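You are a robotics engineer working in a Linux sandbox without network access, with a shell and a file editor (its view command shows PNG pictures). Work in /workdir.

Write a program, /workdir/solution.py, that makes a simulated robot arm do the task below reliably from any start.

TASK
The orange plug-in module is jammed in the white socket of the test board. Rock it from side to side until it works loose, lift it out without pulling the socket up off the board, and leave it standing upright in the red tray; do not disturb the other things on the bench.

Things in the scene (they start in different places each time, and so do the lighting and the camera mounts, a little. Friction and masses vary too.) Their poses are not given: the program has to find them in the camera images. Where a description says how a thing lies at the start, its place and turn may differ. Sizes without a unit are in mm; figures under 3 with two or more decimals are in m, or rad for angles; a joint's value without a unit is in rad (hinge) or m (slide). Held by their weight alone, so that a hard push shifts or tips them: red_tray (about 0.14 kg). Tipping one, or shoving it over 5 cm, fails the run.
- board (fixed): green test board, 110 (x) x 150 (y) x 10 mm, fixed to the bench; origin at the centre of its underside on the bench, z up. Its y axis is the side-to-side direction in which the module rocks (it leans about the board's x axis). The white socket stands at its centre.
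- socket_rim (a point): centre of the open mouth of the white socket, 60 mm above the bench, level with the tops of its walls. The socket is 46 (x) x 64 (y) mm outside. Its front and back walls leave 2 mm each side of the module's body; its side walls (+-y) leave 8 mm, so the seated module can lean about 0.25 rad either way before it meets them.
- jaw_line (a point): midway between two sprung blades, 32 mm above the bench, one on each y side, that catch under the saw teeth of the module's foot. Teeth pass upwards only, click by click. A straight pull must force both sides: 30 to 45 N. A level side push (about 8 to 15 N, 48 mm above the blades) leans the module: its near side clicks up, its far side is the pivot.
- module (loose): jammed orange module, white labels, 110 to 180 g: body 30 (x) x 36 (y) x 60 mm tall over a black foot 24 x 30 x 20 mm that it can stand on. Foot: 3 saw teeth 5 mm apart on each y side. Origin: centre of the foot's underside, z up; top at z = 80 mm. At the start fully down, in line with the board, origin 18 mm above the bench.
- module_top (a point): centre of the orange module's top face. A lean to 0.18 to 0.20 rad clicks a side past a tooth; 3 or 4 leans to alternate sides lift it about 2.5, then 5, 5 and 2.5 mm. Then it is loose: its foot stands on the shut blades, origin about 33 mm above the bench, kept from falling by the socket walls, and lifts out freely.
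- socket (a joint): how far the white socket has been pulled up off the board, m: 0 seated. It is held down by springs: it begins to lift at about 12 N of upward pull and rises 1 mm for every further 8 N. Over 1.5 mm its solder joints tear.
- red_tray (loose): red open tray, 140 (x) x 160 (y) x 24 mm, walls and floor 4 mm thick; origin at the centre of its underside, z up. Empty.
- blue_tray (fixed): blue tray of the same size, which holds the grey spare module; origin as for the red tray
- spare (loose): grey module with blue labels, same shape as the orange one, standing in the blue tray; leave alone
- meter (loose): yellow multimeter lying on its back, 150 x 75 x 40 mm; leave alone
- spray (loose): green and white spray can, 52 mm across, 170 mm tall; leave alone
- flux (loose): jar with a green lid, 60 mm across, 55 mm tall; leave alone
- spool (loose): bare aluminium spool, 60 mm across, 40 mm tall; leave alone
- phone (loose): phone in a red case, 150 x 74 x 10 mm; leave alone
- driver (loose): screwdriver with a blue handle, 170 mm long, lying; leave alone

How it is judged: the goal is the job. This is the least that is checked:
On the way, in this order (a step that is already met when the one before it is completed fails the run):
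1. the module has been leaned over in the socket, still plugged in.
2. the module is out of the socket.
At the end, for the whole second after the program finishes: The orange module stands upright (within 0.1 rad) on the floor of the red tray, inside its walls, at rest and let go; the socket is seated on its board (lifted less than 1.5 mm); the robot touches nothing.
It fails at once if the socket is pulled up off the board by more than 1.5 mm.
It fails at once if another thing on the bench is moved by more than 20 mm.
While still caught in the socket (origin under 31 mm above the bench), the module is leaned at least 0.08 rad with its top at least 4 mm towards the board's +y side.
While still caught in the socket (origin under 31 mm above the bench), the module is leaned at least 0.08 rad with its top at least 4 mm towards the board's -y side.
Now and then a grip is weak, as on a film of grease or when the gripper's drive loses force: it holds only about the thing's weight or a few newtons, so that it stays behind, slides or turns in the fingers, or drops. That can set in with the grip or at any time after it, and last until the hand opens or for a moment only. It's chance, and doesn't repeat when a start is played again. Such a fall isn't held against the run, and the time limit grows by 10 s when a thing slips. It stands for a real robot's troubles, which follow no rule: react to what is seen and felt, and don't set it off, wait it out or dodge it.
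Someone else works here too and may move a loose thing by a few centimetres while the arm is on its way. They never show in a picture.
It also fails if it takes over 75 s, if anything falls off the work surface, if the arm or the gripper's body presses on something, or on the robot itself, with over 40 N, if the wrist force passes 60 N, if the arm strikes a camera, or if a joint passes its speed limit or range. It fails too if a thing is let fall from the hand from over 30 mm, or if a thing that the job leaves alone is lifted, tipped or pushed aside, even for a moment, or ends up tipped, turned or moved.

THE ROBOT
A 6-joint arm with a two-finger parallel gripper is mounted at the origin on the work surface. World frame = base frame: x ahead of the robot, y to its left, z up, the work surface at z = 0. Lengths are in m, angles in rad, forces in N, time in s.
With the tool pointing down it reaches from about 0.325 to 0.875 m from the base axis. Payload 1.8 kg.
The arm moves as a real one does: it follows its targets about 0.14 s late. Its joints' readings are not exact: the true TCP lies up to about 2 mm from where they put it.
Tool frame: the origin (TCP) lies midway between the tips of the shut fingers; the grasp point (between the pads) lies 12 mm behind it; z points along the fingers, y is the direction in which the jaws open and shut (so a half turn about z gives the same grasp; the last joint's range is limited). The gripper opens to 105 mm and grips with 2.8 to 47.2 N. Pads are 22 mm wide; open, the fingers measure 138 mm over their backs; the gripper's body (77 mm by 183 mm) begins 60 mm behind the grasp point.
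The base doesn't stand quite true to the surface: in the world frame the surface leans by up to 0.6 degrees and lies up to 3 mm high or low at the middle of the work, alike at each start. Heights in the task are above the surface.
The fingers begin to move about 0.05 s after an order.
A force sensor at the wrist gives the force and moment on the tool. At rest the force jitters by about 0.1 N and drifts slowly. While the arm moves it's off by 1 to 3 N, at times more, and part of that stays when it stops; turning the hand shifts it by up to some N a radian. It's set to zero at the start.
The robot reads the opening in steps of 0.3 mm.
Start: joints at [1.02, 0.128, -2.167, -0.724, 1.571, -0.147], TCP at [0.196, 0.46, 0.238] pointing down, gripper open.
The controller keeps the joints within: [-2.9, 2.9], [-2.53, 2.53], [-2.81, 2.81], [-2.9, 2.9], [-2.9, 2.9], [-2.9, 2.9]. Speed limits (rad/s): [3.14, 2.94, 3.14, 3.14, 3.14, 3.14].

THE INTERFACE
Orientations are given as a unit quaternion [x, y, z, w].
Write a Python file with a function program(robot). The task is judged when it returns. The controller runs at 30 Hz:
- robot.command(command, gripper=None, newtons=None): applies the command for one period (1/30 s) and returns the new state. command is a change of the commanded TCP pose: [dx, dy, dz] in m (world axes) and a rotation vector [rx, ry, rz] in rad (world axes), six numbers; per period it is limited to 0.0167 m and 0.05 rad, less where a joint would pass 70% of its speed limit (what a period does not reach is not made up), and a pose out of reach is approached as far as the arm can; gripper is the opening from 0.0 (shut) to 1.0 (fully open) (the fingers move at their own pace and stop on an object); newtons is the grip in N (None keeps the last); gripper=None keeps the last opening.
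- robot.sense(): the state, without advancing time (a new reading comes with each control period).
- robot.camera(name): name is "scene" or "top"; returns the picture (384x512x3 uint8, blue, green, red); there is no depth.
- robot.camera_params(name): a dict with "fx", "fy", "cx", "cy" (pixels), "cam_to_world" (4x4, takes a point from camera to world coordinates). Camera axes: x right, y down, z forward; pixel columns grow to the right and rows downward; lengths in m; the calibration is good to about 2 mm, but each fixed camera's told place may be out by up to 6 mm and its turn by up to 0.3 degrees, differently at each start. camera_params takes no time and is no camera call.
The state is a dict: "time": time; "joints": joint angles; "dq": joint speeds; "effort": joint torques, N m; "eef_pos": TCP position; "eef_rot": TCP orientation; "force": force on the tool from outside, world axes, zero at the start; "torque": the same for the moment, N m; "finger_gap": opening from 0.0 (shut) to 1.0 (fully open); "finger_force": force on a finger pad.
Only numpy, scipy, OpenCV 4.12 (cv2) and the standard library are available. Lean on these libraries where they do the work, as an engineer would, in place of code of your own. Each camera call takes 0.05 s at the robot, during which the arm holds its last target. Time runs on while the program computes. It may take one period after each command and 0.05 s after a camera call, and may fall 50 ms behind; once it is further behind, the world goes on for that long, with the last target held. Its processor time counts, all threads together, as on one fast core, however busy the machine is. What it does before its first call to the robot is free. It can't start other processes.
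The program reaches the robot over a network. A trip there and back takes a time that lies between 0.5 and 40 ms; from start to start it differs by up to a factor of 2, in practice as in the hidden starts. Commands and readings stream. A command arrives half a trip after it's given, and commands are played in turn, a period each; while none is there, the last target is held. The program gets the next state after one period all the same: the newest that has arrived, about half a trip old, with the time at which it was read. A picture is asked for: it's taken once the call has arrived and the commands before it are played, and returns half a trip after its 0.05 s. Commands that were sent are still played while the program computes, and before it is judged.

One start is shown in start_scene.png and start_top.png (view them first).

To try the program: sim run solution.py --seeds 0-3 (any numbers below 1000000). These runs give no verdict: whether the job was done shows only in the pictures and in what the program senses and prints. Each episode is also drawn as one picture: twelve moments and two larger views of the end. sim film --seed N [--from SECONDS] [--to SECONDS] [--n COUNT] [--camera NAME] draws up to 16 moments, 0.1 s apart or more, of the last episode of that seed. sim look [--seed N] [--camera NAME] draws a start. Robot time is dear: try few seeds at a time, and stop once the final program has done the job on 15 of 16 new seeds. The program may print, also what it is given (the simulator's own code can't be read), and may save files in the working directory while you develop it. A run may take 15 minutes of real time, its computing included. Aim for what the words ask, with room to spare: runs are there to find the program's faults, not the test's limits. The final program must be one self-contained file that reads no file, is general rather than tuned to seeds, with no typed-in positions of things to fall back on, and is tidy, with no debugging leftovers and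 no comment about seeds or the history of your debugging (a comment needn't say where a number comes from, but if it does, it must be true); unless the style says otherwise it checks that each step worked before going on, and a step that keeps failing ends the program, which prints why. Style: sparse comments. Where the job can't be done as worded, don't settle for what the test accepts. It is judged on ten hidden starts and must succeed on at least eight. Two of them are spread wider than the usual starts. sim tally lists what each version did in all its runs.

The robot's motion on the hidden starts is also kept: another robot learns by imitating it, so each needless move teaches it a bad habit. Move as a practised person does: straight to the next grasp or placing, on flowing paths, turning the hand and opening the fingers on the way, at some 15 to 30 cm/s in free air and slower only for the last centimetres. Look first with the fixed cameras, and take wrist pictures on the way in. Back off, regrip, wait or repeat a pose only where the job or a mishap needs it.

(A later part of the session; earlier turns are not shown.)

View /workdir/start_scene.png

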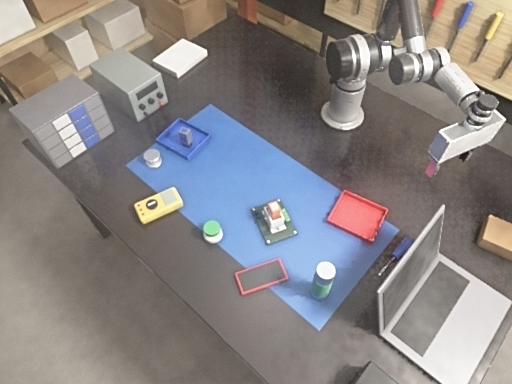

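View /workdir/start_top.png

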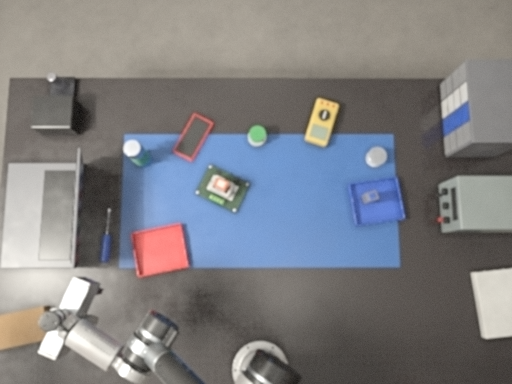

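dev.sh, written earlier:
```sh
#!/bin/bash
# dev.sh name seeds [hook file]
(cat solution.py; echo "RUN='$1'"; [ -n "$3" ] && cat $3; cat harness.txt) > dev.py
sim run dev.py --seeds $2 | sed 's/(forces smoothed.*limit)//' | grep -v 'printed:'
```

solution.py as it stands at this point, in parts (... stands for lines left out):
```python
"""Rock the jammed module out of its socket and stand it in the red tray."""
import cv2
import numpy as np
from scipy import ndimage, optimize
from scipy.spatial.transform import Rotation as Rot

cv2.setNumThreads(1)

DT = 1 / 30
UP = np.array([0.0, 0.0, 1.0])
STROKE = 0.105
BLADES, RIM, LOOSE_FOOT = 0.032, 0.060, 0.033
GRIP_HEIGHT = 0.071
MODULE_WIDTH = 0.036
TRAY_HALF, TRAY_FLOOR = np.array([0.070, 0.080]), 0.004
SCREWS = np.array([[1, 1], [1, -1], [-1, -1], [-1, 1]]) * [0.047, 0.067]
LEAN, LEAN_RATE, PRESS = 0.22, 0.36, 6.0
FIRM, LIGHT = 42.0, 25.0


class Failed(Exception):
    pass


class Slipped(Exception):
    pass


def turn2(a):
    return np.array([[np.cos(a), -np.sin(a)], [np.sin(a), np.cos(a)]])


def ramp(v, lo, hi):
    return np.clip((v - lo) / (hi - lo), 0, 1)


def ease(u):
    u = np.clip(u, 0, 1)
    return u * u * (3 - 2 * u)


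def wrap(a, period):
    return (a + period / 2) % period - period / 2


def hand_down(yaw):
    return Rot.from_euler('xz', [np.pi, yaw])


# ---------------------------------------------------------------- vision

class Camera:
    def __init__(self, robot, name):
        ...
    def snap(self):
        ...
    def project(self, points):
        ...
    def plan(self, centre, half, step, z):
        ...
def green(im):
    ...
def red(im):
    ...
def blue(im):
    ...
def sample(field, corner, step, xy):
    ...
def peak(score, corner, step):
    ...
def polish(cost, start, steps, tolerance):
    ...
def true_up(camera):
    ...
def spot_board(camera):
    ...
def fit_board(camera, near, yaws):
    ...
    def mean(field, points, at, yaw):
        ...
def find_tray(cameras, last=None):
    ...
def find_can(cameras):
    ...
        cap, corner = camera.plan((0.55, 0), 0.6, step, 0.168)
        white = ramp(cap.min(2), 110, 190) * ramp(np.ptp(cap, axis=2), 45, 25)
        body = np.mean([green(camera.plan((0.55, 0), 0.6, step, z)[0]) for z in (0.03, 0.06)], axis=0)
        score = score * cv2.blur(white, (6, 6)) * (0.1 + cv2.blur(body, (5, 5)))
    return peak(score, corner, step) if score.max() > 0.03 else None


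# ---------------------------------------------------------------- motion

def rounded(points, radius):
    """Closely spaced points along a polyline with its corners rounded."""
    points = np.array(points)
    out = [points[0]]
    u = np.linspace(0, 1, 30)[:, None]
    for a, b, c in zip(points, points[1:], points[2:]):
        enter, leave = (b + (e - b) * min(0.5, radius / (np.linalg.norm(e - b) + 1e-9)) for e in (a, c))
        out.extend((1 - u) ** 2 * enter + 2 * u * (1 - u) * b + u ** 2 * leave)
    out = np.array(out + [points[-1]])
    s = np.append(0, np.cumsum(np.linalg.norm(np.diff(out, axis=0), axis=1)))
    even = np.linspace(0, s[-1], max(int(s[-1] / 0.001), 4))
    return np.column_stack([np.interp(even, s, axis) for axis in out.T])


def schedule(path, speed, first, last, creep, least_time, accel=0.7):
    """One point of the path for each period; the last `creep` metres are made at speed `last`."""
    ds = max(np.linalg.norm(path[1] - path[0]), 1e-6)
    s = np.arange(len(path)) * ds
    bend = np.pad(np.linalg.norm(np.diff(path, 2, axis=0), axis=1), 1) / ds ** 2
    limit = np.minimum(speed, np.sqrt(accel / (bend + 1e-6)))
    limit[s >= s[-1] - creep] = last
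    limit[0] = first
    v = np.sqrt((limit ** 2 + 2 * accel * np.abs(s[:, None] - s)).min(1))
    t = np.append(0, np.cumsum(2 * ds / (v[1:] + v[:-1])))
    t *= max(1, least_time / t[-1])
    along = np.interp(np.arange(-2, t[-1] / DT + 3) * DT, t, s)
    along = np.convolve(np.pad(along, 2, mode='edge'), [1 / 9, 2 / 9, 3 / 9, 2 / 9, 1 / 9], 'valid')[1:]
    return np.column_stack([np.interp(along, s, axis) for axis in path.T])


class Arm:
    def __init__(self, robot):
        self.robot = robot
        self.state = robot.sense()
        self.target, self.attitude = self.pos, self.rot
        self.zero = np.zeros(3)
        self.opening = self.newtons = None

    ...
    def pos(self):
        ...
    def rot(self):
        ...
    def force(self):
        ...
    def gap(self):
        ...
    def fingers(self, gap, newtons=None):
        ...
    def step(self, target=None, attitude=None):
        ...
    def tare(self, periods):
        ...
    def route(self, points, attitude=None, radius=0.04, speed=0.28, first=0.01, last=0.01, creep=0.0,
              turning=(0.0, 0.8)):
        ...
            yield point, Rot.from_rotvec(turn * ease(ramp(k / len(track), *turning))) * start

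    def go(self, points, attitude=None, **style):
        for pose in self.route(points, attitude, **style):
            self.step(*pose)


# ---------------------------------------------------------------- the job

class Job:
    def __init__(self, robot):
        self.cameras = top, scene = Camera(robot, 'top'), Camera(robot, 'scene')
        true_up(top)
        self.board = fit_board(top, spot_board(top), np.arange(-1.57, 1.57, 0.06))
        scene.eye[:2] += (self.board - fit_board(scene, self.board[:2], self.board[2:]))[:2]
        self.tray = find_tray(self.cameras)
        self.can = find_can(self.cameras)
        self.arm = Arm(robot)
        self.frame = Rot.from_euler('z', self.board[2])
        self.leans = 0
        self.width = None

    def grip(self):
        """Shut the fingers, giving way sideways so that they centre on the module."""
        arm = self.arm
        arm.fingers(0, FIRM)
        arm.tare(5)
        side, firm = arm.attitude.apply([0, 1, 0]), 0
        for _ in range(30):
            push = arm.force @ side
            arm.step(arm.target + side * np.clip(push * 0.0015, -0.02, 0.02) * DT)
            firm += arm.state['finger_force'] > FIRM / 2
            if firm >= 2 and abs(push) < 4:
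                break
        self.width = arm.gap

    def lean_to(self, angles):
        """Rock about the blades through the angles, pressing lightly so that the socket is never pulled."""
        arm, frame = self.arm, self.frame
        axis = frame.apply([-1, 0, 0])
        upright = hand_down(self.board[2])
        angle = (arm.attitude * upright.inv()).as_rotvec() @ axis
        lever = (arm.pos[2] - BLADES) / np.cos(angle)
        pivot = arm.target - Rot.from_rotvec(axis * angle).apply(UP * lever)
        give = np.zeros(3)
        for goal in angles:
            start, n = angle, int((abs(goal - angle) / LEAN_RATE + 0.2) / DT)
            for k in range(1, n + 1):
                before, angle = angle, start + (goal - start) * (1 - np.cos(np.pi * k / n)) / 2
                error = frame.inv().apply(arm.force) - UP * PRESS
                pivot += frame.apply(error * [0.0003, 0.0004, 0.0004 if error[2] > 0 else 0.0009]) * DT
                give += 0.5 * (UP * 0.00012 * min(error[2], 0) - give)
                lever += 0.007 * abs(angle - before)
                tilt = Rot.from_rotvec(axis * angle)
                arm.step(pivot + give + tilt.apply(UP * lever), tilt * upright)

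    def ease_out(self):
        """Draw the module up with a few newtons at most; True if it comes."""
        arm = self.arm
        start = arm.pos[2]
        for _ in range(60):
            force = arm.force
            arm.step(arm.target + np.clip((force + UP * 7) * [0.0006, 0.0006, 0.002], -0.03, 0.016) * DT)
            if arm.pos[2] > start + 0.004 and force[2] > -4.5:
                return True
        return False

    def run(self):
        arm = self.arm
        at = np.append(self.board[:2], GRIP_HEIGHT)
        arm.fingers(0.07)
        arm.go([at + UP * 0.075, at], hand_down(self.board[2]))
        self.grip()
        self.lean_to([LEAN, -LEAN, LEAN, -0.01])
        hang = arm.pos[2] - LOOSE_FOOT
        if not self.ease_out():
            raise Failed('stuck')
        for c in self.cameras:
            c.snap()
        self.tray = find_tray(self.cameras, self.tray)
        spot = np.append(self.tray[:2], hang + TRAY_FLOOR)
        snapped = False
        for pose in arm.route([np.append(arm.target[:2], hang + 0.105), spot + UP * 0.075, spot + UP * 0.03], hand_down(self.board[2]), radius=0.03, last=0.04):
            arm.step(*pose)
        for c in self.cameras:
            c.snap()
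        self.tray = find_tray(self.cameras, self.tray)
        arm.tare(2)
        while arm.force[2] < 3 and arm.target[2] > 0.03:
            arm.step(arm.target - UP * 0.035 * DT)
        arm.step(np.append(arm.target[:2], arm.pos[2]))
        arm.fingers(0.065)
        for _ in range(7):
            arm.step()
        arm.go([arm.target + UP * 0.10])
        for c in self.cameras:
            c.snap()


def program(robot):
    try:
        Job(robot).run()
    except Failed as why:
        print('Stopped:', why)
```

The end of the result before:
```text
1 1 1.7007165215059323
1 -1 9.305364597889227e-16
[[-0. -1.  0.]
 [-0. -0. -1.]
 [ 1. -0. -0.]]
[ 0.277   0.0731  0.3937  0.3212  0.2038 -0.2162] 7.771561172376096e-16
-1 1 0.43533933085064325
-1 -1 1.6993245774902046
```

```bash
cd /workdir; python3 - <<'E'
s=open('solution.py').read()
s=s.replace('''class Arm:
''','''def tool_pose(q):
    shoulder = Rot.from_euler('z', q[0])
    pitch = np.cumsum([q[1], -q[2], q[3]])
    wrist = shoulder * Rot.from_euler('YZ', [pitch[2], q[4]])
    reach = [LINKS @ np.sin(pitch), SIDE_OFFSET, SHOULDER + LINKS @ np.cos(pitch)]
    attitude = wrist * Rot.from_euler('y', -q[5]) * FLANGE
    return shoulder.apply(reach) + attitude.apply(UP * TOOL), attitude


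def joints_for(point, attitude):
    """Joint angles, elbow up, for a tool pose; NaN where it is out of reach."""
    x, y, z = point - attitude.apply(UP * TOOL)
    with np.errstate(invalid='ignore'):
        q1 = np.arctan2(y, x) - np.arcsin(SIDE_OFFSET / np.hypot(x, y))
        if np.isnan(q1):
            return np.full(6, np.nan)
        pitch, q5, q6 = (Rot.from_euler('z', -q1) * attitude * FLANGE.inv()).as_euler('YZY')
        r = x * np.cos(q1) + y * np.sin(q1) - LINKS[2] * np.sin(pitch)
        h = z - SHOULDER - LINKS[2] * np.cos(pitch)
        bend = np.arccos((r * r + h * h - LINKS[0] ** 2 - LINKS[1] ** 2) / (2 * LINKS[0] * LINKS[1]))
    q2 = np.arctan2(r, h) - np.arctan2(LINKS[1] * np.sin(bend), LINKS[0] + LINKS[1] * np.cos(bend))
    return np.array([q1, q2, -bend, pitch - q2 - bend, q5, -q6])


class Arm:
''')
s=s.replace('''FIRM, LIGHT = 42.0, 25.0
''','''FIRM, LIGHT = 42.0, 25.0
SHOULDER, SIDE_OFFSET, TOOL = 0.277, 0.0731, 0.2162
LINKS = np.array([0.3937, 0.3212, 0.2038])
FLANGE = Rot.from_matrix([[0, -1, 0], [0, 0, -1], [1, 0, 0]])
STICTION = np.array([0.002, 0.003, 0.002, 0, 0, 0])
''')
a=s.index("        give = np.zeros(3)\n");b=s.index("    def ease_out")
s=s[:a]+'''        sweep = [angle]
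        for goal in angles:
            n = int((abs(goal - sweep[-1]) / LEAN_RATE + 0.2) / DT)
            sweep.extend(sweep[-1] + (goal - sweep[-1]) * (1 - np.cos(np.pi * np.arange(1, n + 1) / n)) / 2)
        sweep = np.array(sweep)
        settling = (np.abs(sweep[1:]) > 0.17) & (np.diff(np.abs(sweep)) < 0)
        levers = lever + np.cumsum(np.abs(np.diff(sweep)) * np.where(settling, -0.015, 0.012))
        tilts = Rot.from_rotvec(sweep[1:, None] * axis)
        points, attitudes = pivot + tilts.apply(levers[:, None] * UP), tilts * upright
        joints = np.array([joints_for(*pose) for pose in zip(points, attitudes)])
        leads = STICTION * np.tanh(np.gradient(joints, DT, axis=0) / 0.01) * ramp(np.arange(len(joints))[::-1], 0, 4)[:, None]
        drift = np.zeros(3)
        for q, lead in zip(joints, leads):
            error = frame.inv().apply(arm.force) - UP * PRESS
            drift += frame.apply(error * [0.0003, 0.0004, 0.0004 if error[2] > 0 else 0.0009]) * DT
            point, attitude = tool_pose(q + lead)
            arm.step(point + drift + UP * 0.00013 * min(error[2], 0), attitude)

'''+s[b:]
s=s.replace("0.22, 0.36, 6.0","0.22, 0.36, 8.0")
open('solution.py','w').write(s)
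E
python3 - <<'E'
from solution import *
import pickle,time
for s in pickle.load(open('logs/a_478_-55.pkl','rb'))['L'][::80]:
    t=time.time();q=joints_for(s['eef_pos'],Rot.from_quat(s['eef_rot']));t=time.time()-t;p,r=tool_pose(s['joints'])
    print(np.abs(q-s['joints']).max(),np.abs(p-s['eef_pos']).max(),(r*Rot.from_quat(s['eef_rot']).inv()).magnitude(),t)
E
./dev.sh b 2-5; python3 plot.py logs/b_*
```

View /workdir/z1.png

```text
0.0002115485772544723 6.498283735056898e-05 1.7465510860914916e-16 0.0006058216094970703
0.00021231688058431786 7.00854240587856e-05 4.935349660289526e-16 6.437301635742188e-05
0.00022209241543391656 6.896532873024164e-05 3.3501558095694564e-16 4.7206878662109375e-05
0.0002215017371005601 6.957346726182978e-05 3.790005722218805e-16 4.38690185546875e-05
0.00022948464483851794 5.43003554585586e-05 2.3999600214108938e-16 4.482269287109375e-05
0.0002478201618512088 6.296848557979517e-05 4.561716319446201e-16 4.291534423828125e-05
seed 2: ran (15.02 s, 0.06 s of it while the program computed)
  peaks : {'wrist_N': 32.02, 'joint_speed': 0.28}; upsets: ['red_tray was moved 19 mm at 10.4 s']
    logs/b_581_57.pkl board [ 0.581  0.057 -0.409] tray [ 0.464 -0.384 -0.17 ] pull 8.2 press 30.9 side 10.5
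seed 3: ran (15.46 s, 0.07 s of it while the program computed)
  peaks : {'wrist_N': 41.48, 'joint_speed': 0.23}; upsets: ['red_tray was moved 25 mm at 10.4 s']
    logs/b_478_-55.pkl board [ 0.478 -0.055  0.08 ] tray [ 0.376 -0.364 -0.07 ] pull 7.0 press 24.0 side 12.0
seed 4: ran (15.85 s, 0.06 s of it while the program computed)
  peaks : {'wrist_N': 31.31, 'joint_speed': 0.31}
    logs/b_672_8.pkl board [ 0.672  0.008 -0.421] tray [0.62  0.284 0.03 ] pull 7.0 press 27.7 side 19.2
seed 5: ran (15.75 s, 0.06 s of it while the program computed)
  peaks : {'wrist_N': 30.21, 'joint_speed': 0.32}
    logs/b_637_4.pkl board [ 0.637  0.004 -0.225] tray [ 0.512 -0.292 -0.17 ] pull 6.8 press 26.0 side 17.6
seed 2 drawn, picture: /workdir/pics/film_25_2.png
seed 3 drawn, picture: /workdir/pics/film_25_3.png
seed 4 drawn, picture: /workdir/pics/film_25_4.png
seed 5 drawn, picture: /workdir/pics/film_25_5.png
4 run
```

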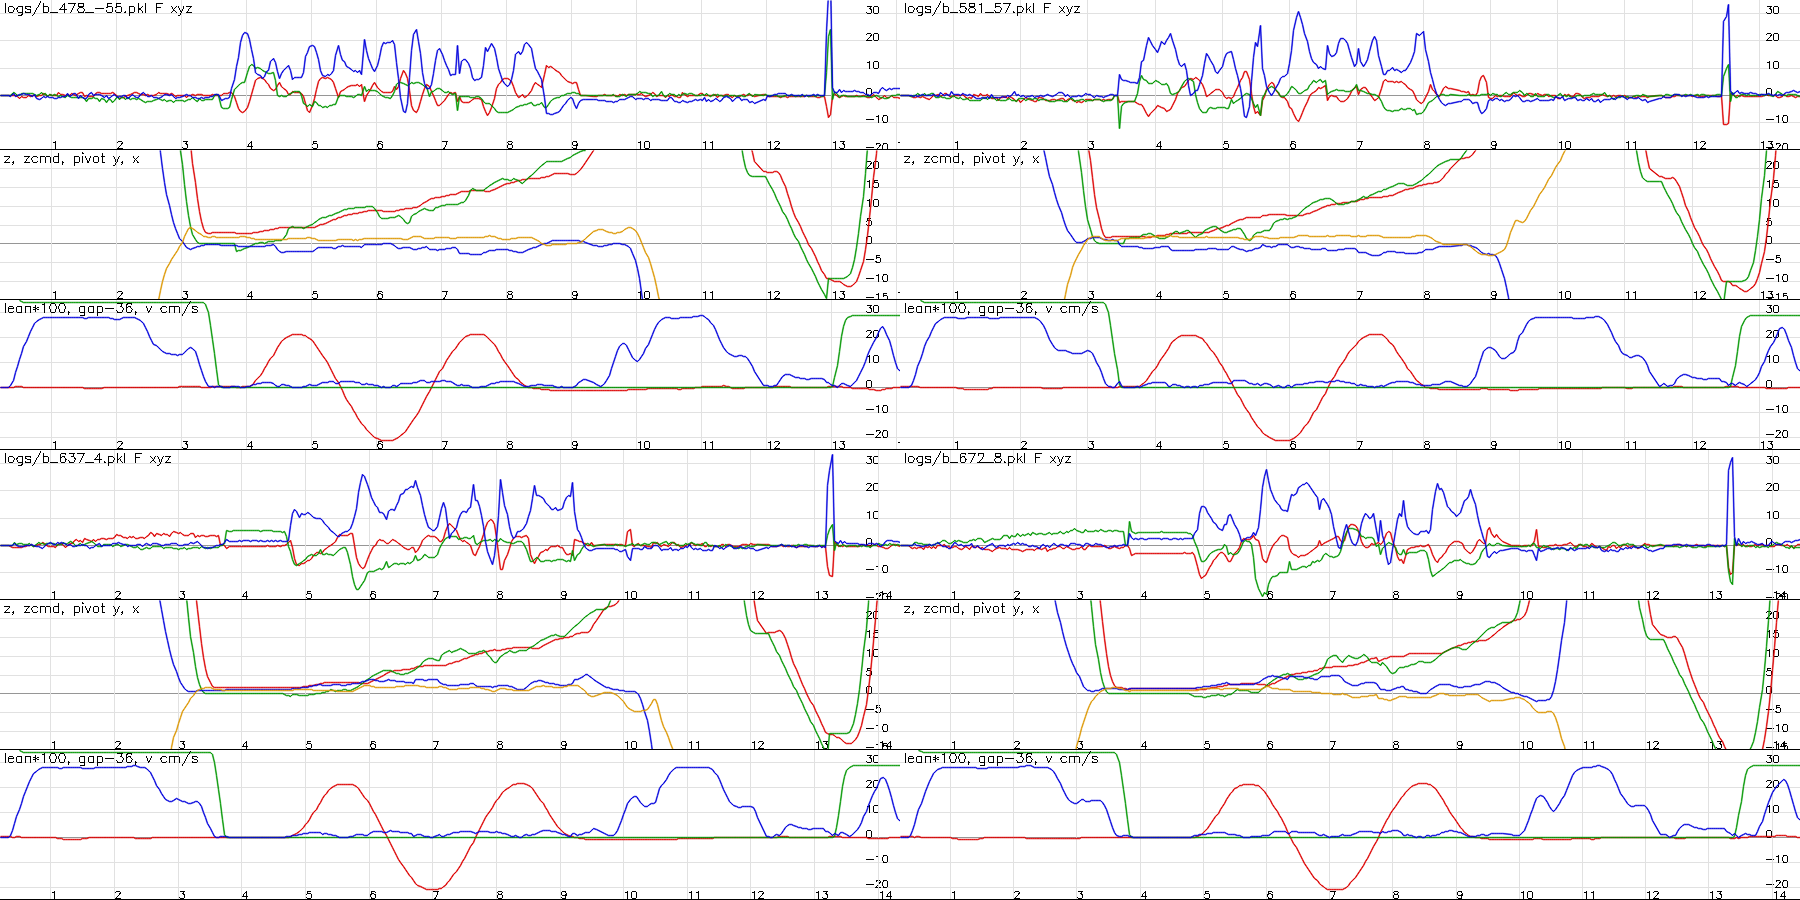

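```bash
cd /workdir; python3 - <<'E'
s=open('solution.py').read()
head=s[:s.index("DT = 1 / 30")]
utils=s[s.index("def turn2"):s.index("# ---------------------------------------------------------------- motion")]
kin=s[s.index("def tool_pose"):s.index("class Arm:")]
consts='''DT = 1 / 30
UP = np.array([0.0, 0.0, 1.0])

STROKE, PAD_BACK = 0.105, 0.012
SHOULDER, SIDE_OFFSET, TOOL = 0.277, 0.0731, 0.2162
LINKS = np.array([0.3937, 0.3212, 0.2038])
FLANGE = Rot.from_matrix([[0, -1, 0], [0, 0, -1], [1, 0, 0]])
JOINT_RANGE = np.array([2.8, 2.45, 2.72, 2.8, 2.75, 2.8])
STICTION = np.array([0.002, 0.003, 0.002, 0, 0, 0])  # lead, in rad, that gets a joint moving
WORK_HALF_WIDTH = 0.515  # the bench's ends are taken to be full of equipment

BLADES, RIM, LOOSE_FOOT = 0.032, 0.060, 0.033
SCREWS = np.array([[1, 1], [1, -1], [-1, -1], [-1, 1]]) * [0.047, 0.067]
TRAY_HALF, TRAY_FLOOR, TRAY_WALL = np.array([0.070, 0.080]), 0.004, 0.024
BODY_CENTRE = 0.050

OPEN, GRIP_HEIGHT = 0.070, 0.071
FIRM, LIGHT = 42.0, 20.0
LEAN, LEAN_RATE, PRESS = 0.22, 0.36, 8.0
TRIES = 5


class Failed(Exception):
    """The job cannot go on."""


class Mishap(Exception):
    """The module is not in the hand and has to be looked for."""


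class LeftBehind(Exception):
    """The module is still in the socket."""


'''
vision='''def orange(im):
    b, g, r = cv2.split(im)
    return ramp((g - b) / (r + 20), 0.04, 0.12) * ramp((r - g) / (r + 20), 0.05, 0.12) * ramp(r, 70, 110)


def box_skin(half, centre, faces):
    """Rows of (point, outward normal times area) that tile the given (axis, sign) faces of a box."""
    rows = []
    for axis, sign in faces:
        counts = np.maximum(np.round(half / 0.003), 1).astype(int)
        ticks = [((np.arange(n) + 0.5) / n * 2 - 1) * h for n, h in zip(counts, half)]
        ticks[axis] = [sign * half[axis]]
        points = np.stack(np.meshgrid(*ticks), -1).reshape(-1, 3) + centre
        area = np.eye(3)[axis] * sign * 4 * half.prod() / half[axis] / len(points)
        rows.append(np.hstack([points, np.tile(area, (len(points), 1))]))
    return np.vstack(rows)


class ModuleModel:
    """Scores poses (body centre, rotation) of the module by the colours under its visible faces."""

    def __init__(self, cameras):
        sides = [(0, 1), (0, -1), (1, 1), (1, -1)]
        body = box_skin(np.array([0.015, 0.018, 0.030]), 0, sides + [(2, 1)])
        foot = box_skin(np.array([0.012, 0.015, 0.010]), UP * -0.04, sides + [(2, -1)])
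        self.skin = np.vstack([body, foot])
        label = (body[:, 4] == 0) & (np.abs(body[:, 1]) < 0.013) & (body[:, 2] > -0.022)
        self.kind = np.append(label.astype(int), np.full(len(foot), 2))
        self.cameras, self.maps = cameras, []
        for camera in cameras:
            im = camera.image.astype(np.float32)
            hue, pale = orange(im), ramp(im.min(2), 110, 170) * ramp(im[..., 2] - im[..., 0], -25, -10)
            layers = [hue - 0.4, np.maximum(0.8 * hue, 0.8 * pale) - 0.4, 0.6 * ramp(im.max(2), 130, 70) - 0.3]
            self.maps.append(np.array([cv2.GaussianBlur(layer, (0, 0), 0.6) for layer in layers]))

    def score(self, centres, rotation):
        matrix = rotation.as_matrix()
        points, areas = self.skin[:, :3] @ matrix.T, self.skin[:, 3:] @ matrix.T
        total = 0
        for camera, maps in zip(self.cameras, self.maps):
            sight = camera.eye - centres[0]
            weight = areas @ sight / np.linalg.norm(sight)
            seen = weight > 0
            u, v = np.moveaxis(camera.project(centres[:, None] + points[seen]), -1, 0)
            kind = np.broadcast_to(self.kind[seen], u.shape)
            total = total + ndimage.map_coordinates(maps, [kind, v, u], order=1) @ weight[seen]
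        return total / len(self.cameras) / 1e-3

    def refine(self, centre, rotation, free):
        """Best fit near a pose, changing only the `free` ones of x, y, z and the turns about them."""
        def pose(p):
            change = np.zeros(6)
            change[free] = p
            return centre + change[:3], Rot.from_rotvec(change[3:]) * rotation

        def cost(p):
            at, turned = pose(p)
            return -self.score(at[None], turned)[0]

        p, value = polish(cost, np.zeros(len(free)), np.array([0.004] * 3 + [0.15] * 3)[free], 0.08)
        return (-value, *pose(p))


def find_module(cameras, near):
    """Foot position and rotation of the module, wherever it has come to rest, or None."""
    step, heights = 0.004, (0.018, 0.034, 0.05, 0.066, 0.082)
    votes = []
    for z in heights:
        plans = [camera.plan(near, 0.3, step, z) for camera in cameras]
        a, b = (cv2.GaussianBlur(orange(plan), (0, 0), 2.5) for plan, _ in plans)
        votes.append((a + 0.03) * (b + 0.03))
    k = int(np.argmax([v.max() for v in votes]))
    start = np.append(peak(votes[k], plans[0][1], step), heights[k])
    model = ModuleModel(cameras)
    shifts = np.mgrid[-2:3, -2:3, 0:1].reshape(3, -1).T * 0.006

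    def best(rotations, levels, free):
        centres = np.vstack([np.append(start[:2], z) + shifts for z in levels])
        scores = np.array([model.score(centres, r) for r in rotations])
        return max((model.refine(centres[scores[i].argmax()], rotations[i], free)
                    for i in np.argsort(-scores.max(1))[:3]), key=lambda fit: fit[0])

    def tipped(angles):
        return [Rot.from_euler('ZYZ', [yaw, tip, roll]) for tip in angles for roll in (0, np.pi / 2)
                for yaw in np.arange(16) * np.pi / 8]

    flat = max(best(tipped([np.pi / 2]), [0.018], [0, 1, 2, 5]),
               best(Rot.from_euler('z', np.arange(6) * np.pi / 6), [0.052, 0.075], [0, 1, 2, 5]),
               key=lambda fit: fit[0])
    propped = max(model.refine(*flat[1:], list(range(6))),
                  best(tipped([0.55, 1.1, 2.0]), [np.clip(start[2], 0.03, 0.08)], list(range(6))),
                  key=lambda fit: fit[0])
    score, centre, rotation = propped if propped[0] > flat[0] + 0.08 else flat
    return (centre - rotation.apply(UP * BODY_CENTRE), rotation) if score > 0.2 else None


def seen_standing(camera, foot, rotation):
    """Whether one picture shows the module upright about where it was let go."""
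    model = ModuleModel([camera])
    standing, centre, _ = model.refine(foot + UP * BODY_CENTRE, rotation, [0, 1])
    around = np.append(foot[:2], 0.02) + np.mgrid[-7:8, -7:8, 0:1].reshape(3, -1).T * 0.009
    lying = max(model.score(around, Rot.from_euler('ZY', [yaw, np.pi / 2])).max() for yaw in np.arange(12) * np.pi / 6)
    return standing > max(0.35, lying) and np.linalg.norm((centre - foot)[:2]) < 0.015


def find_clutter(camera):
    """Distance on the bench to the nearest bright or green thing, as a function of x, y."""
    step = 0.005
    plan, corner = camera.plan((0.55, 0), 0.6, step, 0.03)
    things = (green(plan) > 0.5) | ((plan[..., 1] > 150) & (blue(plan) < 0.2) & (red(plan) < 0.2))
    things = ndimage.binary_opening(things, np.ones((3, 3)))
    distance = ndimage.distance_transform_edt(~things) * step
    return lambda xy: ndimage.map_coordinates(distance, np.moveaxis((xy - corner) / step, -1, 0), order=1,
                                              mode='nearest')


'''
motion='''# ---------------------------------------------------------------- motion

'''+kin+'''def joint_travel(start, end):
    """Largest joint movement on the straight way between two poses; infinite if the arm cannot make it."""
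    turn = (end[1] * start[1].inv()).as_rotvec()
    q = np.array([joints_for(start[0] + u * (end[0] - start[0]), Rot.from_rotvec(u * turn) * start[1])
                  for u in np.linspace(0, 1, 7)])
    moves = np.abs(np.diff(q, axis=0))
    if not (np.all(np.abs(q) < JOINT_RANGE) and q[:, 4].min() > 0.35 and moves.max() < 1):
        return np.inf
    return moves.sum(0).max()


'''+s[s.index("def rounded"):s.index("def schedule")]+'''def schedule(path, speed, first, last, least_time, accel=0.7):
    """One point of the path for each period; `first` and `last` are (length, speed) of its slow ends."""
    ds = max(np.linalg.norm(path[1] - path[0]), 1e-6)
    s = np.arange(len(path)) * ds
    bend = np.pad(np.linalg.norm(np.diff(path, 2, axis=0), axis=1), 1) / ds ** 2
    limit = np.minimum(speed, np.sqrt(accel / (bend + 1e-6)))
    limit[s <= first[0]] = first[1]
    limit[s >= s[-1] - last[0]] = last[1]
    v = np.sqrt((limit ** 2 + 2 * accel * np.abs(s[:, None] - s)).min(1))
    t = np.append(0, np.cumsum(2 * ds / (v[1:] + v[:-1])))
    t *= max(1, least_time / t[-1])
    along = np.interp(np.arange(-3, t[-1] / DT + 4) * DT, t, s)
    along = np.convolve(along, np.array([1, 2, 3, 2, 1]) / 9, 'valid')
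    return np.column_stack([np.interp(along, s, axis) for axis in path.T])


class Arm:
    def __init__(self, robot):
        self.robot = robot
        self.state = robot.sense()
        self.target, self.attitude = self.pos, self.rot
        self.pace, self.zero = np.zeros(3), np.zeros(3)
        self.felt = deque([self.state['force']], maxlen=12)
        self.opening = self.newtons = None

    @property
    def pos(self):
        return np.array(self.state['eef_pos'])

    @property
    def rot(self):
        return Rot.from_quat(self.state['eef_rot'])

    @property
    def force(self):
        return self.state['force'] - self.zero

    @property
    def jolt(self):
        """Force above its recent level, which leaves out the sensor's wandering offset."""
        return self.state['force'] - np.median(self.felt, axis=0)

    @property
    def gap(self):
        return self.state['finger_gap'] * STROKE

    def fingers(self, gap, newtons=None):
        self.opening, self.newtons = gap / STROKE, newtons

    def step(self, target=None, attitude=None):
        move = np.zeros(3) if target is None else target - self.target
        turn = np.zeros(3) if attitude is None else (attitude * self.attitude.inv()).as_rotvec()
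        move = move * min(1, 0.015 / (np.linalg.norm(move) + 1e-12))
        turn = turn * min(1, 0.048 / (np.linalg.norm(turn) + 1e-12))
        self.state = self.robot.command(np.append(move, turn), self.opening, self.newtons)
        self.target, self.attitude, self.pace = self.target + move, Rot.from_rotvec(turn) * self.attitude, move
        self.felt.append(self.state['force'])

    def route(self, points, attitude=None, radius=0.04, first=(0, 0.01), last=(0, 0.01), turning=(0.0, 0.75)):
        """Poses, one a period, through the points; the hand turns during the share `turning` of the time."""
        start = self.attitude
        turn = np.zeros(3) if attitude is None else (attitude * start.inv()).as_rotvec()
        least_time = 1.5 * np.linalg.norm(turn) / 1.3 / (turning[1] - turning[0])
        track = schedule(rounded([self.target, *points], radius), 0.28, first, last, least_time)
        share = ease(ramp(np.arange(1, len(track) + 1) / len(track), *turning))
        return track, Rot.from_rotvec(share[:, None] * turn) * start

    def go(self, points, attitude=None, guard=np.inf, **style):
        """Follow a route; False if a jolt of over `guard` newtons cut it short."""
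        for pose in zip(*self.route(points, attitude, **style)):
            self.step(*pose)
            if np.linalg.norm(self.jolt) > guard:
                self.unload()
                return False
        return True

    def unload(self):
        self.step(self.pos)

    def brake(self):
        pace = self.pace * [1, 1, self.pace[2] > 0]
        for share in (0.75, 0.5, 0.25):
            self.step(self.target + pace * share)

    def shut(self, newtons):
        """Shut the fingers, zeroing the force before they touch; True if they hold something module-sized."""
        self.fingers(0, newtons)
        for _ in range(5):
            self.step()
        self.zero = np.mean(list(self.felt)[-3:], axis=0)
        gaps = [self.gap]
        while len(gaps) < 40 and (len(gaps) < 4 or gaps[-3] - gaps[-1] > 0.0005):
            self.step()
            gaps.append(self.gap)
        return 0.026 < self.gap < 0.046

    def release(self):
        self.fingers(OPEN)
        for _ in range(20):
            self.step()
            if self.gap > OPEN - 0.018:
                return
        raise Failed('the fingers do not open')


# ---------------------------------------------------------------- clearance

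def outside(xy, pose, half):
    """Distance by which points lie outside a rectangle at pose (x, y, yaw)."""
    return (np.abs((xy - pose[:2]) @ turn2(pose[2])) - half).max(-1)


def hand_shape(point, attitude):
    """Points on the open fingers, the body and the wrist, each with its radius and the room wished for."""
    fingers = [[x, y, z] for x in (-0.009, 0.009) for y in (-0.04, -0.028, 0.028, 0.04) for z in (-0.002, -0.03)]
    body = [[x, y, z] for x in (-0.0385, 0, 0.0385) for y in np.linspace(-0.0915, 0.0915, 9) for z in (-0.072, -0.14)]
    q = joints_for(point, attitude)
    pitch = q[1] - q[2] + q[3]
    link = LINKS[2] * np.array([np.sin(pitch) * np.cos(q[0]), np.sin(pitch) * np.sin(q[0]), np.cos(pitch)])
    wrist = attitude.apply(UP * -TOOL) - np.linspace(0, 1, 4)[:, None] * link
    counts = [len(fingers), len(body), len(wrist)]
    return (point + np.vstack([attitude.apply(fingers + body), wrist]),
            np.repeat([0.002, 0, 0.055], counts), np.repeat([0.004, 0.022, 0.025], counts))


'''
job='''# ---------------------------------------------------------------- the job

class Job:
    def __init__(self, robot):
        self.cameras = top, scene = Camera(robot, 'top'), Camera(robot, 'scene')
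        true_up(top)
        self.board = fit_board(top, spot_board(top), np.arange(-1.57, 1.57, 0.06))
        scene.eye[:2] += (self.board - fit_board(scene, self.board[:2], self.board[2:]))[:2]
        self.tray = find_tray(self.cameras)
        self.can = find_can(self.cameras)
        self.clutter = find_clutter(top)
        self.arm = Arm(robot)
        self.frame = Rot.from_euler('z', self.board[2])
        self.upright = hand_down(self.board[2])
        self.axis = self.frame.apply([-1, 0, 0])
        self.leans, self.leans_made = [LEAN, -LEAN, LEAN, 0.0], 0

    def crowding(self, point, attitude, shifts=np.zeros((1, 3))):
        """How far the hand at a pose, moved by each shift, eats into the room wished for: over 1 is a touch."""
        points, radius, wish = hand_shape(point, attitude)
        if np.isnan(points).any():
            return np.full(len(shifts), np.inf)
        points = points + shifts[:, None]
        xy, z = points[..., :2], points[..., 2]
        board, tray = outside(xy, self.board, [0.055, 0.075]), outside(xy, self.tray, TRAY_HALF)
        prisms = [(board, 0.012), (outside(xy, self.board, [0.023, 0.032]), RIM),
                  (tray, TRAY_FLOOR), (np.abs(tray + 0.002) - 0.002, TRAY_WALL),
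                  (np.maximum(self.clutter(xy), 0.02 - np.minimum(board, tray)), 0.055),
                  (WORK_HALF_WIDTH - np.abs(xy[..., 1]), 0.25), (np.linalg.norm(xy, axis=-1) - 0.09, 0.4)]
        if self.can is not None:
            prisms.append((np.linalg.norm(xy - self.can, axis=-1) - 0.045, 0.18))
        room = np.min([z] + [np.maximum(beside, z - height) for beside, height in prisms], axis=0) - radius
        return np.maximum(1 - room / wish, 0).max(-1)

    def can_between(self, a, b):
        way = np.linspace(a[:2], b[:2], 40)
        return self.can is not None and np.linalg.norm(way - self.can, axis=1).min() < 0.09

    def plan_placing(self, foot_in_hand, attitude, start, turns):
        """(cost, TCP, attitude) that stands the module in the tray; `attitude` is one that holds it upright."""
        offsets = np.mgrid[-2:3, -2:3].reshape(2, -1).T * [0.012, 0.015]
        shifts = np.column_stack([offsets @ turn2(self.tray[2]).T, np.zeros(len(offsets))])
        options = [(np.inf, None, None)]
        for turn in sorted(turns, key=abs):
            if 2 * abs(turn) > min(cost for cost, _, _ in options) and len(turns) < 20:
                break
            turned = Rot.from_euler('z', turn) * attitude
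            point = np.append(self.tray[:2], TRAY_FLOOR) - turned.apply(foot_in_hand)
            costs = 10 * self.crowding(point, turned, shifts) ** 2 + (shifts ** 2).sum(1) / 0.03 ** 2
            if np.isfinite(costs.min()):
                point = point + shifts[costs.argmin()]
                options.append((costs.min() + 2 * (turned * start[1].inv()).magnitude()
                                + 0.1 * joint_travel(start, (point + UP * 0.06, turned)), point, turned))
        return min(options, key=lambda option: option[0])

    def socket_pose(self, lean, height):
        tilt = Rot.from_rotvec(self.axis * lean)
        return np.append(self.board[:2], BLADES) + tilt.apply(UP * (height - BLADES)), tilt * self.upright

    def lean_of(self, attitude):
        return (attitude * self.upright.inv()).as_rotvec() @ self.axis

    def grip_in_socket(self, first_time):
        arm = self.arm
        point, attitude = self.socket_pose(0, GRIP_HEIGHT if self.leans else GRIP_HEIGHT + 0.012)
        above = np.append(point[:2], 0.15)
        way = [above, point]
        if self.can_between(arm.target, point):
            way = [np.append(arm.target[:2], 0.24), np.append(point[:2], 0.24), point]
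        elif np.linalg.norm((arm.target - point)[:2]) < 0.015:
            way = [np.append(point[:2], (arm.target[2] + point[2]) / 2), point]
        arm.fingers(OPEN)
        if not arm.go(way, attitude, guard=12, last=(0, 0.01) if first_time else (0.035, 0.05)):
            raise Mishap('the fingers met something on the way down to the socket')
        if not arm.shut(FIRM):
            raise Mishap('the fingers found no module in the socket')

    def regrip(self):
        """Let go and take a fresh hold where the module leans."""
        arm = self.arm
        arm.release()
        point, attitude = self.socket_pose(np.clip(self.lean_of(arm.rot), -0.17, 0.17),
                                           GRIP_HEIGHT + 0.003 * min(self.leans_made, 4))
        arm.go([point], attitude)
        if not arm.shut(FIRM):
            raise Mishap('the fingers found no module in the socket')

    def rock(self):
        """Make the leans still due, pressing lightly so that the socket is never pulled; False on a slip."""
        arm = self.arm
        arm.fingers(0, FIRM)
        sweep, ends = [self.lean_of(arm.attitude)], []
        for goal in self.leans:
            n = int((abs(goal - sweep[-1]) / LEAN_RATE + 0.2) / DT)
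            sweep.extend(sweep[-1] + (goal - sweep[-1]) * (1 - np.cos(np.pi * np.arange(1, n + 1) / n)) / 2)
            ends.append(len(sweep) - 1)
        sweep = np.array(sweep)
        # The module climbs as it turns on one blade, except while it sinks back onto a tooth it has passed.
        sinking = (np.abs(sweep) > 0.17) & (np.diff(np.abs(sweep), prepend=0) < 0)
        climb = np.cumsum(np.abs(np.diff(sweep, prepend=sweep[0])) * np.where(sinking, -0.015, 0.012))
        poses = [self.socket_pose(lean, self.height() + up) for lean, up in zip(sweep, climb)]
        joints = np.array([joints_for(*pose) for pose in poses])
        if np.isnan(joints).any():
            raise Failed('the socket is out of reach for rocking')
        leads = STICTION * np.tanh(np.gradient(joints, DT, axis=0) / 0.01)
        leads[-4:] *= np.linspace(0.75, 0, 4)[:, None]
        drift = arm.target - poses[0][0]
        narrowest, base = arm.gap, self.height()
        for k in range(1, len(sweep)):
            error = self.frame.inv().apply(arm.force) - UP * PRESS
            drift += self.frame.apply(error * [0.0003, 0.0004, 0.0004 if error[2] > 0 else 0.0009]) * DT
            point, attitude = tool_pose(joints[k] + leads[k])
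            arm.step(point + drift + UP * 0.00013 * min(error[2], 0), attitude)
            narrowest = min(narrowest, arm.gap)
            if arm.gap > narrowest + 0.002 or self.height() < base + climb[k] - 0.006:
                return False
            if k in ends:
                self.leans.pop(0)
                self.leans_made += 1
        return True

    def height(self):
        """Height the TCP would have if the leaning hand were stood upright over the blades."""
        return BLADES + (self.arm.pos[2] - BLADES) / np.cos(self.lean_of(self.arm.rot))

    def ease_out(self):
        """Draw the module up with a few newtons at most; True if it comes."""
        arm = self.arm
        arm.fingers(0, LIGHT)
        start = arm.pos[2]
        for _ in range(60):
            arm.step(arm.target + np.clip((arm.force + UP * 7) * [0.0003, 0.0005, 0.0025], -0.03, 0.02) * DT)
            if arm.pos[2] > start + 0.004 and arm.force[2] > -4.5:
                return True
        return False

    def work_loose(self):
        """Free the gripped module; returns the place of its foot in the tool frame."""
        for _ in range(TRIES):
            if self.leans and not self.rock():
                print('The grip slipped while rocking; taking a new hold.')
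                self.regrip()
                continue
            hang = self.arm.pos[2] - LOOSE_FOOT
            if self.ease_out():
                return UP * hang
            print('The module is still caught; rocking again.')
            self.leans = [-LEAN, LEAN, 0.0]
        raise Failed('the module does not come loose')

    def check_hold(self, width, over_socket):
        arm = self.arm
        if arm.gap < width - 0.005:
            straight = over_socket and np.linalg.norm(arm.pos[:2] - self.board[:2]) < 0.012
            arm.fingers(OPEN if straight else 0)
            arm.brake()
            raise (LeftBehind if straight else Mishap)('the module slipped out of the fingers')

    def carry(self, foot_in_hand, holding, from_socket):
        """Take the module to the tray, feel for its floor and let go; returns the place of the foot."""
        arm = self.arm
        width = min(arm.gap, MODULE_WIDTH)
        foot = arm.pos + arm.attitude.apply(foot_in_hand)
        lifted = arm.target + UP * max(0.105 - foot[2], 0.04)
        level = (holding * arm.attitude.inv()).magnitude() < 0.2
        turns = np.arange(-7, 8) * np.pi / 14 if level else np.arange(-12, 12) * np.pi / 12
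        _, goal, attitude = self.plan_placing(foot_in_hand, holding, (lifted, arm.attitude), turns)
        if goal is None:
            raise Failed('the tray cannot be reached with this hold')
        way = [lifted, goal + UP * 0.075, goal + UP * 0.007]
        if self.can_between(lifted, goal):
            way[0][2] = way[1][2] = goal[2] + 0.2
        track, attitudes = arm.route(way, attitude, radius=0.03, first=(0, 0.02), last=(0.02, 0.05),
                                     turning=(0.2, 0.75))
        near = np.linalg.norm((track - goal)[:, :2], axis=1) < 0.012
        look = np.flatnonzero(~near)[-1] if not near.all() else int(track[:, 2].argmax())
        shift, touched = np.zeros(3), False
        for k, pose in enumerate(zip(track, attitudes)):
            arm.step(pose[0] + shift * ease((k - look) / min(14, len(track) - 1 - look)), pose[1])
            self.check_hold(width, from_socket)
            if from_socket and arm.pos[2] < goal[2] + LOOSE_FOOT + 0.02 and k < look and arm.force[2] < -13:
                arm.unload()
                raise Failed('the module snagged on its way out of the socket')
            if k == look:
                shift = self.follow_tray(foot_in_hand, goal, attitude)
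            if k > look + 4 and arm.jolt[2] > 5:
                touched = True
                break
        while not touched and arm.target[2] > goal[2] - 0.012:
            arm.step(arm.target - UP * 0.016 * DT)
            self.check_hold(width, False)
            touched = arm.jolt[2] > 3
        arm.unload()
        foot = arm.pos + arm.rot.apply(foot_in_hand)
        arm.release()
        back = arm.target + arm.attitude.apply(UP * -0.05)
        arm.go([back, back + UP * 0.05], radius=0.02)
        return np.append(foot[:2], TRAY_FLOOR)

    def follow_tray(self, foot_in_hand, goal, attitude):
        """Look at the tray once more; the change of goal that its new place calls for."""
        scene, before = self.cameras[1], self.tray
        scene.snap()
        tray = find_tray([scene], before)
        if np.linalg.norm((tray - before)[:2]) < 0.012:
            return np.zeros(3)
        self.tray = tray
        _, moved, _ = self.plan_placing(foot_in_hand, attitude, (goal + UP * 0.06, attitude), [0])
        return np.append((tray - before)[:2], 0) if moved is None else moved - goal

    def search(self):
        """Swing the hand out of the cameras' way and find the module."""
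        arm = self.arm
        near = arm.pos[:2]
        bearing = np.arctan2(near[1], near[0])
        for swing in (-0.55, 0.55):
            aside = np.append(turn2(bearing + swing) @ [0.43, 0], 0.25)
            attitude = min((hand_down(bearing + swing + half) for half in (0, np.pi, np.pi / 2, -np.pi / 2)),
                           key=lambda a: joint_travel((arm.target + UP * 0.06, arm.attitude), (aside, a)))
            arm.fingers(OPEN)
            arm.go([np.append(arm.target[:2], max(0.2, arm.target[2])), aside], attitude, turning=(0.2, 1.0))
            for camera in self.cameras:
                camera.snap()
            self.tray = find_tray(self.cameras, self.tray)
            found = find_module(self.cameras, near)
            if found:
                return found
        raise Failed('the module is lost from view')

    def in_tray(self, foot, rotation):
        return (rotation.apply(UP)[2] > 0.985 and foot[2] < 0.016
                and outside(foot[:2], self.tray, TRAY_HALF) < -0.014)

    def in_socket(self, foot, rotation):
        return rotation.apply(UP)[2] > 0.9 and outside(foot[:2], self.board, [0.015, 0.022]) < 0 and foot[2] < 0.05

    def pick_up(self, foot, rotation):
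        """Grip the fallen module at a slant from which it can be stood up; returns what carry() needs."""
        arm = self.arm
        options = []
        for side in np.arange(4) * np.pi / 2:
            for slant in (0, 0.35, 0.6, 0.8, 0.95, 1.1, 1.3):
                for flip in (0, np.pi):
                    holding = Rot.from_euler('ZY', [side, slant]) * hand_down(flip)
                    attitude = rotation * holding
                    if attitude.apply(UP)[2] > -0.55 or abs(attitude.apply([0, 1, 0])[2]) > 0.6:
                        continue
                    tip = UP * (0.06 - 0.006 * np.sin(slant)) + holding.apply(UP * (PAD_BACK - 0.007))
                    point = foot + rotation.apply(tip)
                    cost = (10 * self.crowding(point, attitude)[0] ** 2 + 4 * abs(attitude.apply([0, 1, 0])[2])
                            + 2 * slant ** 2 + 2 * (1 + attitude.apply(UP)[2])
                            + joint_travel((arm.target, arm.attitude), (point + UP * 0.05, attitude)))
                    if np.isfinite(cost):
                        options.append((cost, point, attitude, holding.inv().apply(-tip), holding))
        plans = []
        for cost, point, attitude, foot_in_hand, holding in sorted(options, key=lambda option: option[0])[:5]:
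            holding = self.stood_up(rotation) * holding
            cost += self.plan_placing(foot_in_hand, holding, (point + UP * 0.1, attitude),
                                      np.arange(-12, 12) * np.pi / 12)[0]
            plans.append((cost, point, attitude, foot_in_hand, holding))
        cost, point, attitude, foot_in_hand, holding = min(plans, key=lambda plan: plan[0], default=[np.inf] * 5)
        if not np.isfinite(cost):
            raise Failed('the module lies where no grip can stand it up')
        before = point + attitude.apply(UP * -0.07)
        arm.fingers(OPEN - 0.008)
        arm.go([np.append(before[:2], max(before[2] + 0.05, 0.16)), before, point], attitude, guard=6,
               last=(0.035, 0.04), turning=(0, 0.6))
        if np.linalg.norm(arm.pos - point) > 0.016 or not arm.shut(LIGHT):
            arm.release()
            arm.go([before])
            raise Mishap('the grip on the fallen module missed')
        return foot_in_hand + arm.rot.inv().apply(point - arm.pos) * [1, 0, 1], holding

    @staticmethod
    def stood_up(rotation):
        return Rot.align_vectors([UP], [rotation.apply(UP)])[0] * rotation

    def run(self):
        fallen = None
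        for attempt in range(TRIES):
            try:
                if fallen:
                    foot_in_hand, holding = self.pick_up(*fallen)
                else:
                    self.grip_in_socket(attempt == 0)
                    foot_in_hand, holding = self.work_loose(), self.upright
                foot = self.carry(foot_in_hand, holding, not fallen)
                scene = self.cameras[1]
                scene.snap()
                self.tray = find_tray([scene], self.tray)
                jaws = self.arm.attitude.apply([0, 1, 0])
                rotation = Rot.from_euler('z', np.arctan2(-jaws[0], jaws[1]))
                if self.in_tray(foot, rotation) and seen_standing(scene, foot, rotation):
                    return
                print('The module is not seen standing in the tray; looking closer.')
            except LeftBehind:
                print('The module stayed in the socket; gripping again.')
                continue
            except Mishap as what:
                print(f'Mishap: {what}.')
            found = self.search()
            if self.in_tray(*found):
                return
            fallen = None if self.in_socket(*found) else found
        raise Failed('the module could not be stood in the tray')


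def program(robot):
    try:
        Job(robot).run()
        print('The module stands in the red tray.')
    except Failed as why:
        print(f'Stopped: {why}.')
'''
consts=consts.replace("BODY_CENTRE = 0.050","BODY_CENTRE, MODULE_WIDTH = 0.050, 0.036")
head=head.replace("import cv2\n","from collections import deque\n\nimport cv2\n")
utils=utils.replace('''def wrap(a, period):
    return (a + period / 2) % period - period / 2


''','')
open('solution.py','w').write(head+consts+utils+vision+motion+job)
h=open('harness.txt').read().replace("'lean_to'","'rock'")
h=h.replace("        if len(f):","""        r=[s for s in spy.L if s['tag']=='rock']
        if r: print('rise %.1f'%((r[-1]['eef_pos'][2]-r[0]['eef_pos'][2])*1000),'carry Fz max %.1f'%max([s['force'][2]-s['zero'][2] for s in spy.L if s['tag']=='carry']+[0]),end=' ')
        if len(f):""")
open('harness.txt','w').write(h)
E
./dev.sh c 4-9; python3 plot.py logs/c_*
```

View /workdir/z1.png

```text
seed 4: ran (19.6 s, 0.74 s of it while the program computed)
  peaks : {'wrist_N': 24.64, 'joint_speed': 0.24}
    The module is not seen standing in the tray; looking closer.
    Stopped: the module is lost from view.
    rise 13.4 carry Fz max 13.9 logs/c_672_8.pkl board [ 0.672  0.008 -0.421] tray [0.62  0.284 0.03 ] pull 3.3 press 25.1 side 12.6
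seed 5: ran (14.53 s, 0.16 s of it while the program computed)
  peaks : {'wrist_N': 25.57, 'joint_speed': 0.2}
    The module stands in the red tray.
    rise 13.7 carry Fz max 14.2 logs/c_637_4.pkl board [ 0.637  0.004 -0.225] tray [ 0.512 -0.292 -0.17 ] pull 5.9 press 26.5 side 13.7
seed 6: ran (14.23 s, 0.12 s of it while the program computed)
  peaks : {'wrist_N': 26.33, 'joint_speed': 0.37}
    The module stands in the red tray.
    rise 12.8 carry Fz max 14.4 logs/c_593_97.pkl board [ 0.593  0.097 -0.116] tray [ 0.372 -0.204  0.23 ] pull 3.5 press 25.2 side 14.5
seed 7: ran (16.57 s, 0.42 s of it while the program computed)
  peaks : {'wrist_N': 27.4, 'joint_speed': 0.29}
    The module is not seen standing in the tray; looking closer.
    The module stands in the red tray.
    rise 12.1 carry Fz max 13.7 logs/c_555_-56.pkl board [ 0.555 -0.056 -0.271] tray [ 0.46  0.22 -0.17] pull 7.4 press 27.5 side 12.5
seed 8: ran (16.98 s, 0.43 s of it while the program computed)
  peaks : {'wrist_N': 28.91, 'joint_speed': 0.39}; upsets: ['red_tray was moved 16 mm at 10.5 s']
    The module is not seen standing in the tray; looking closer.
    The module stands in the red tray.
    rise 13.3 carry Fz max 6.4 logs/c_509_108.pkl board [0.509 0.108 0.286] tray [ 0.452 -0.416 -0.17 ] pull 5.9 press 30.4 side 14.4
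seed 9: ran (15.38 s, 0.14 s of it while the program computed)
  peaks : {'wrist_N': 25.79, 'joint_speed': 0.3}; upsets: ['red_tray was moved 22 mm at 11.2 s']
    The module stands in the red tray.
    rise 14.1 carry Fz max 21.1 logs/c_627_15.pkl board [0.627 0.015 0.274] tray [ 0.288 -0.368 -0.37 ] pull 8.5 press 24.2 side 16.6
seed 4 drawn, picture: /workdir/pics/film_31_4.png
seed 5 drawn, picture: /workdir/pics/film_31_5.png
seed 6 drawn, picture: /workdir/pics/film_31_6.png
seed 7 drawn, picture: /workdir/pics/film_31_7.png
seed 8 drawn, picture: /workdir/pics/film_31_8.png
seed 9 drawn, picture: /workdir/pics/film_31_9.png
6 run
```

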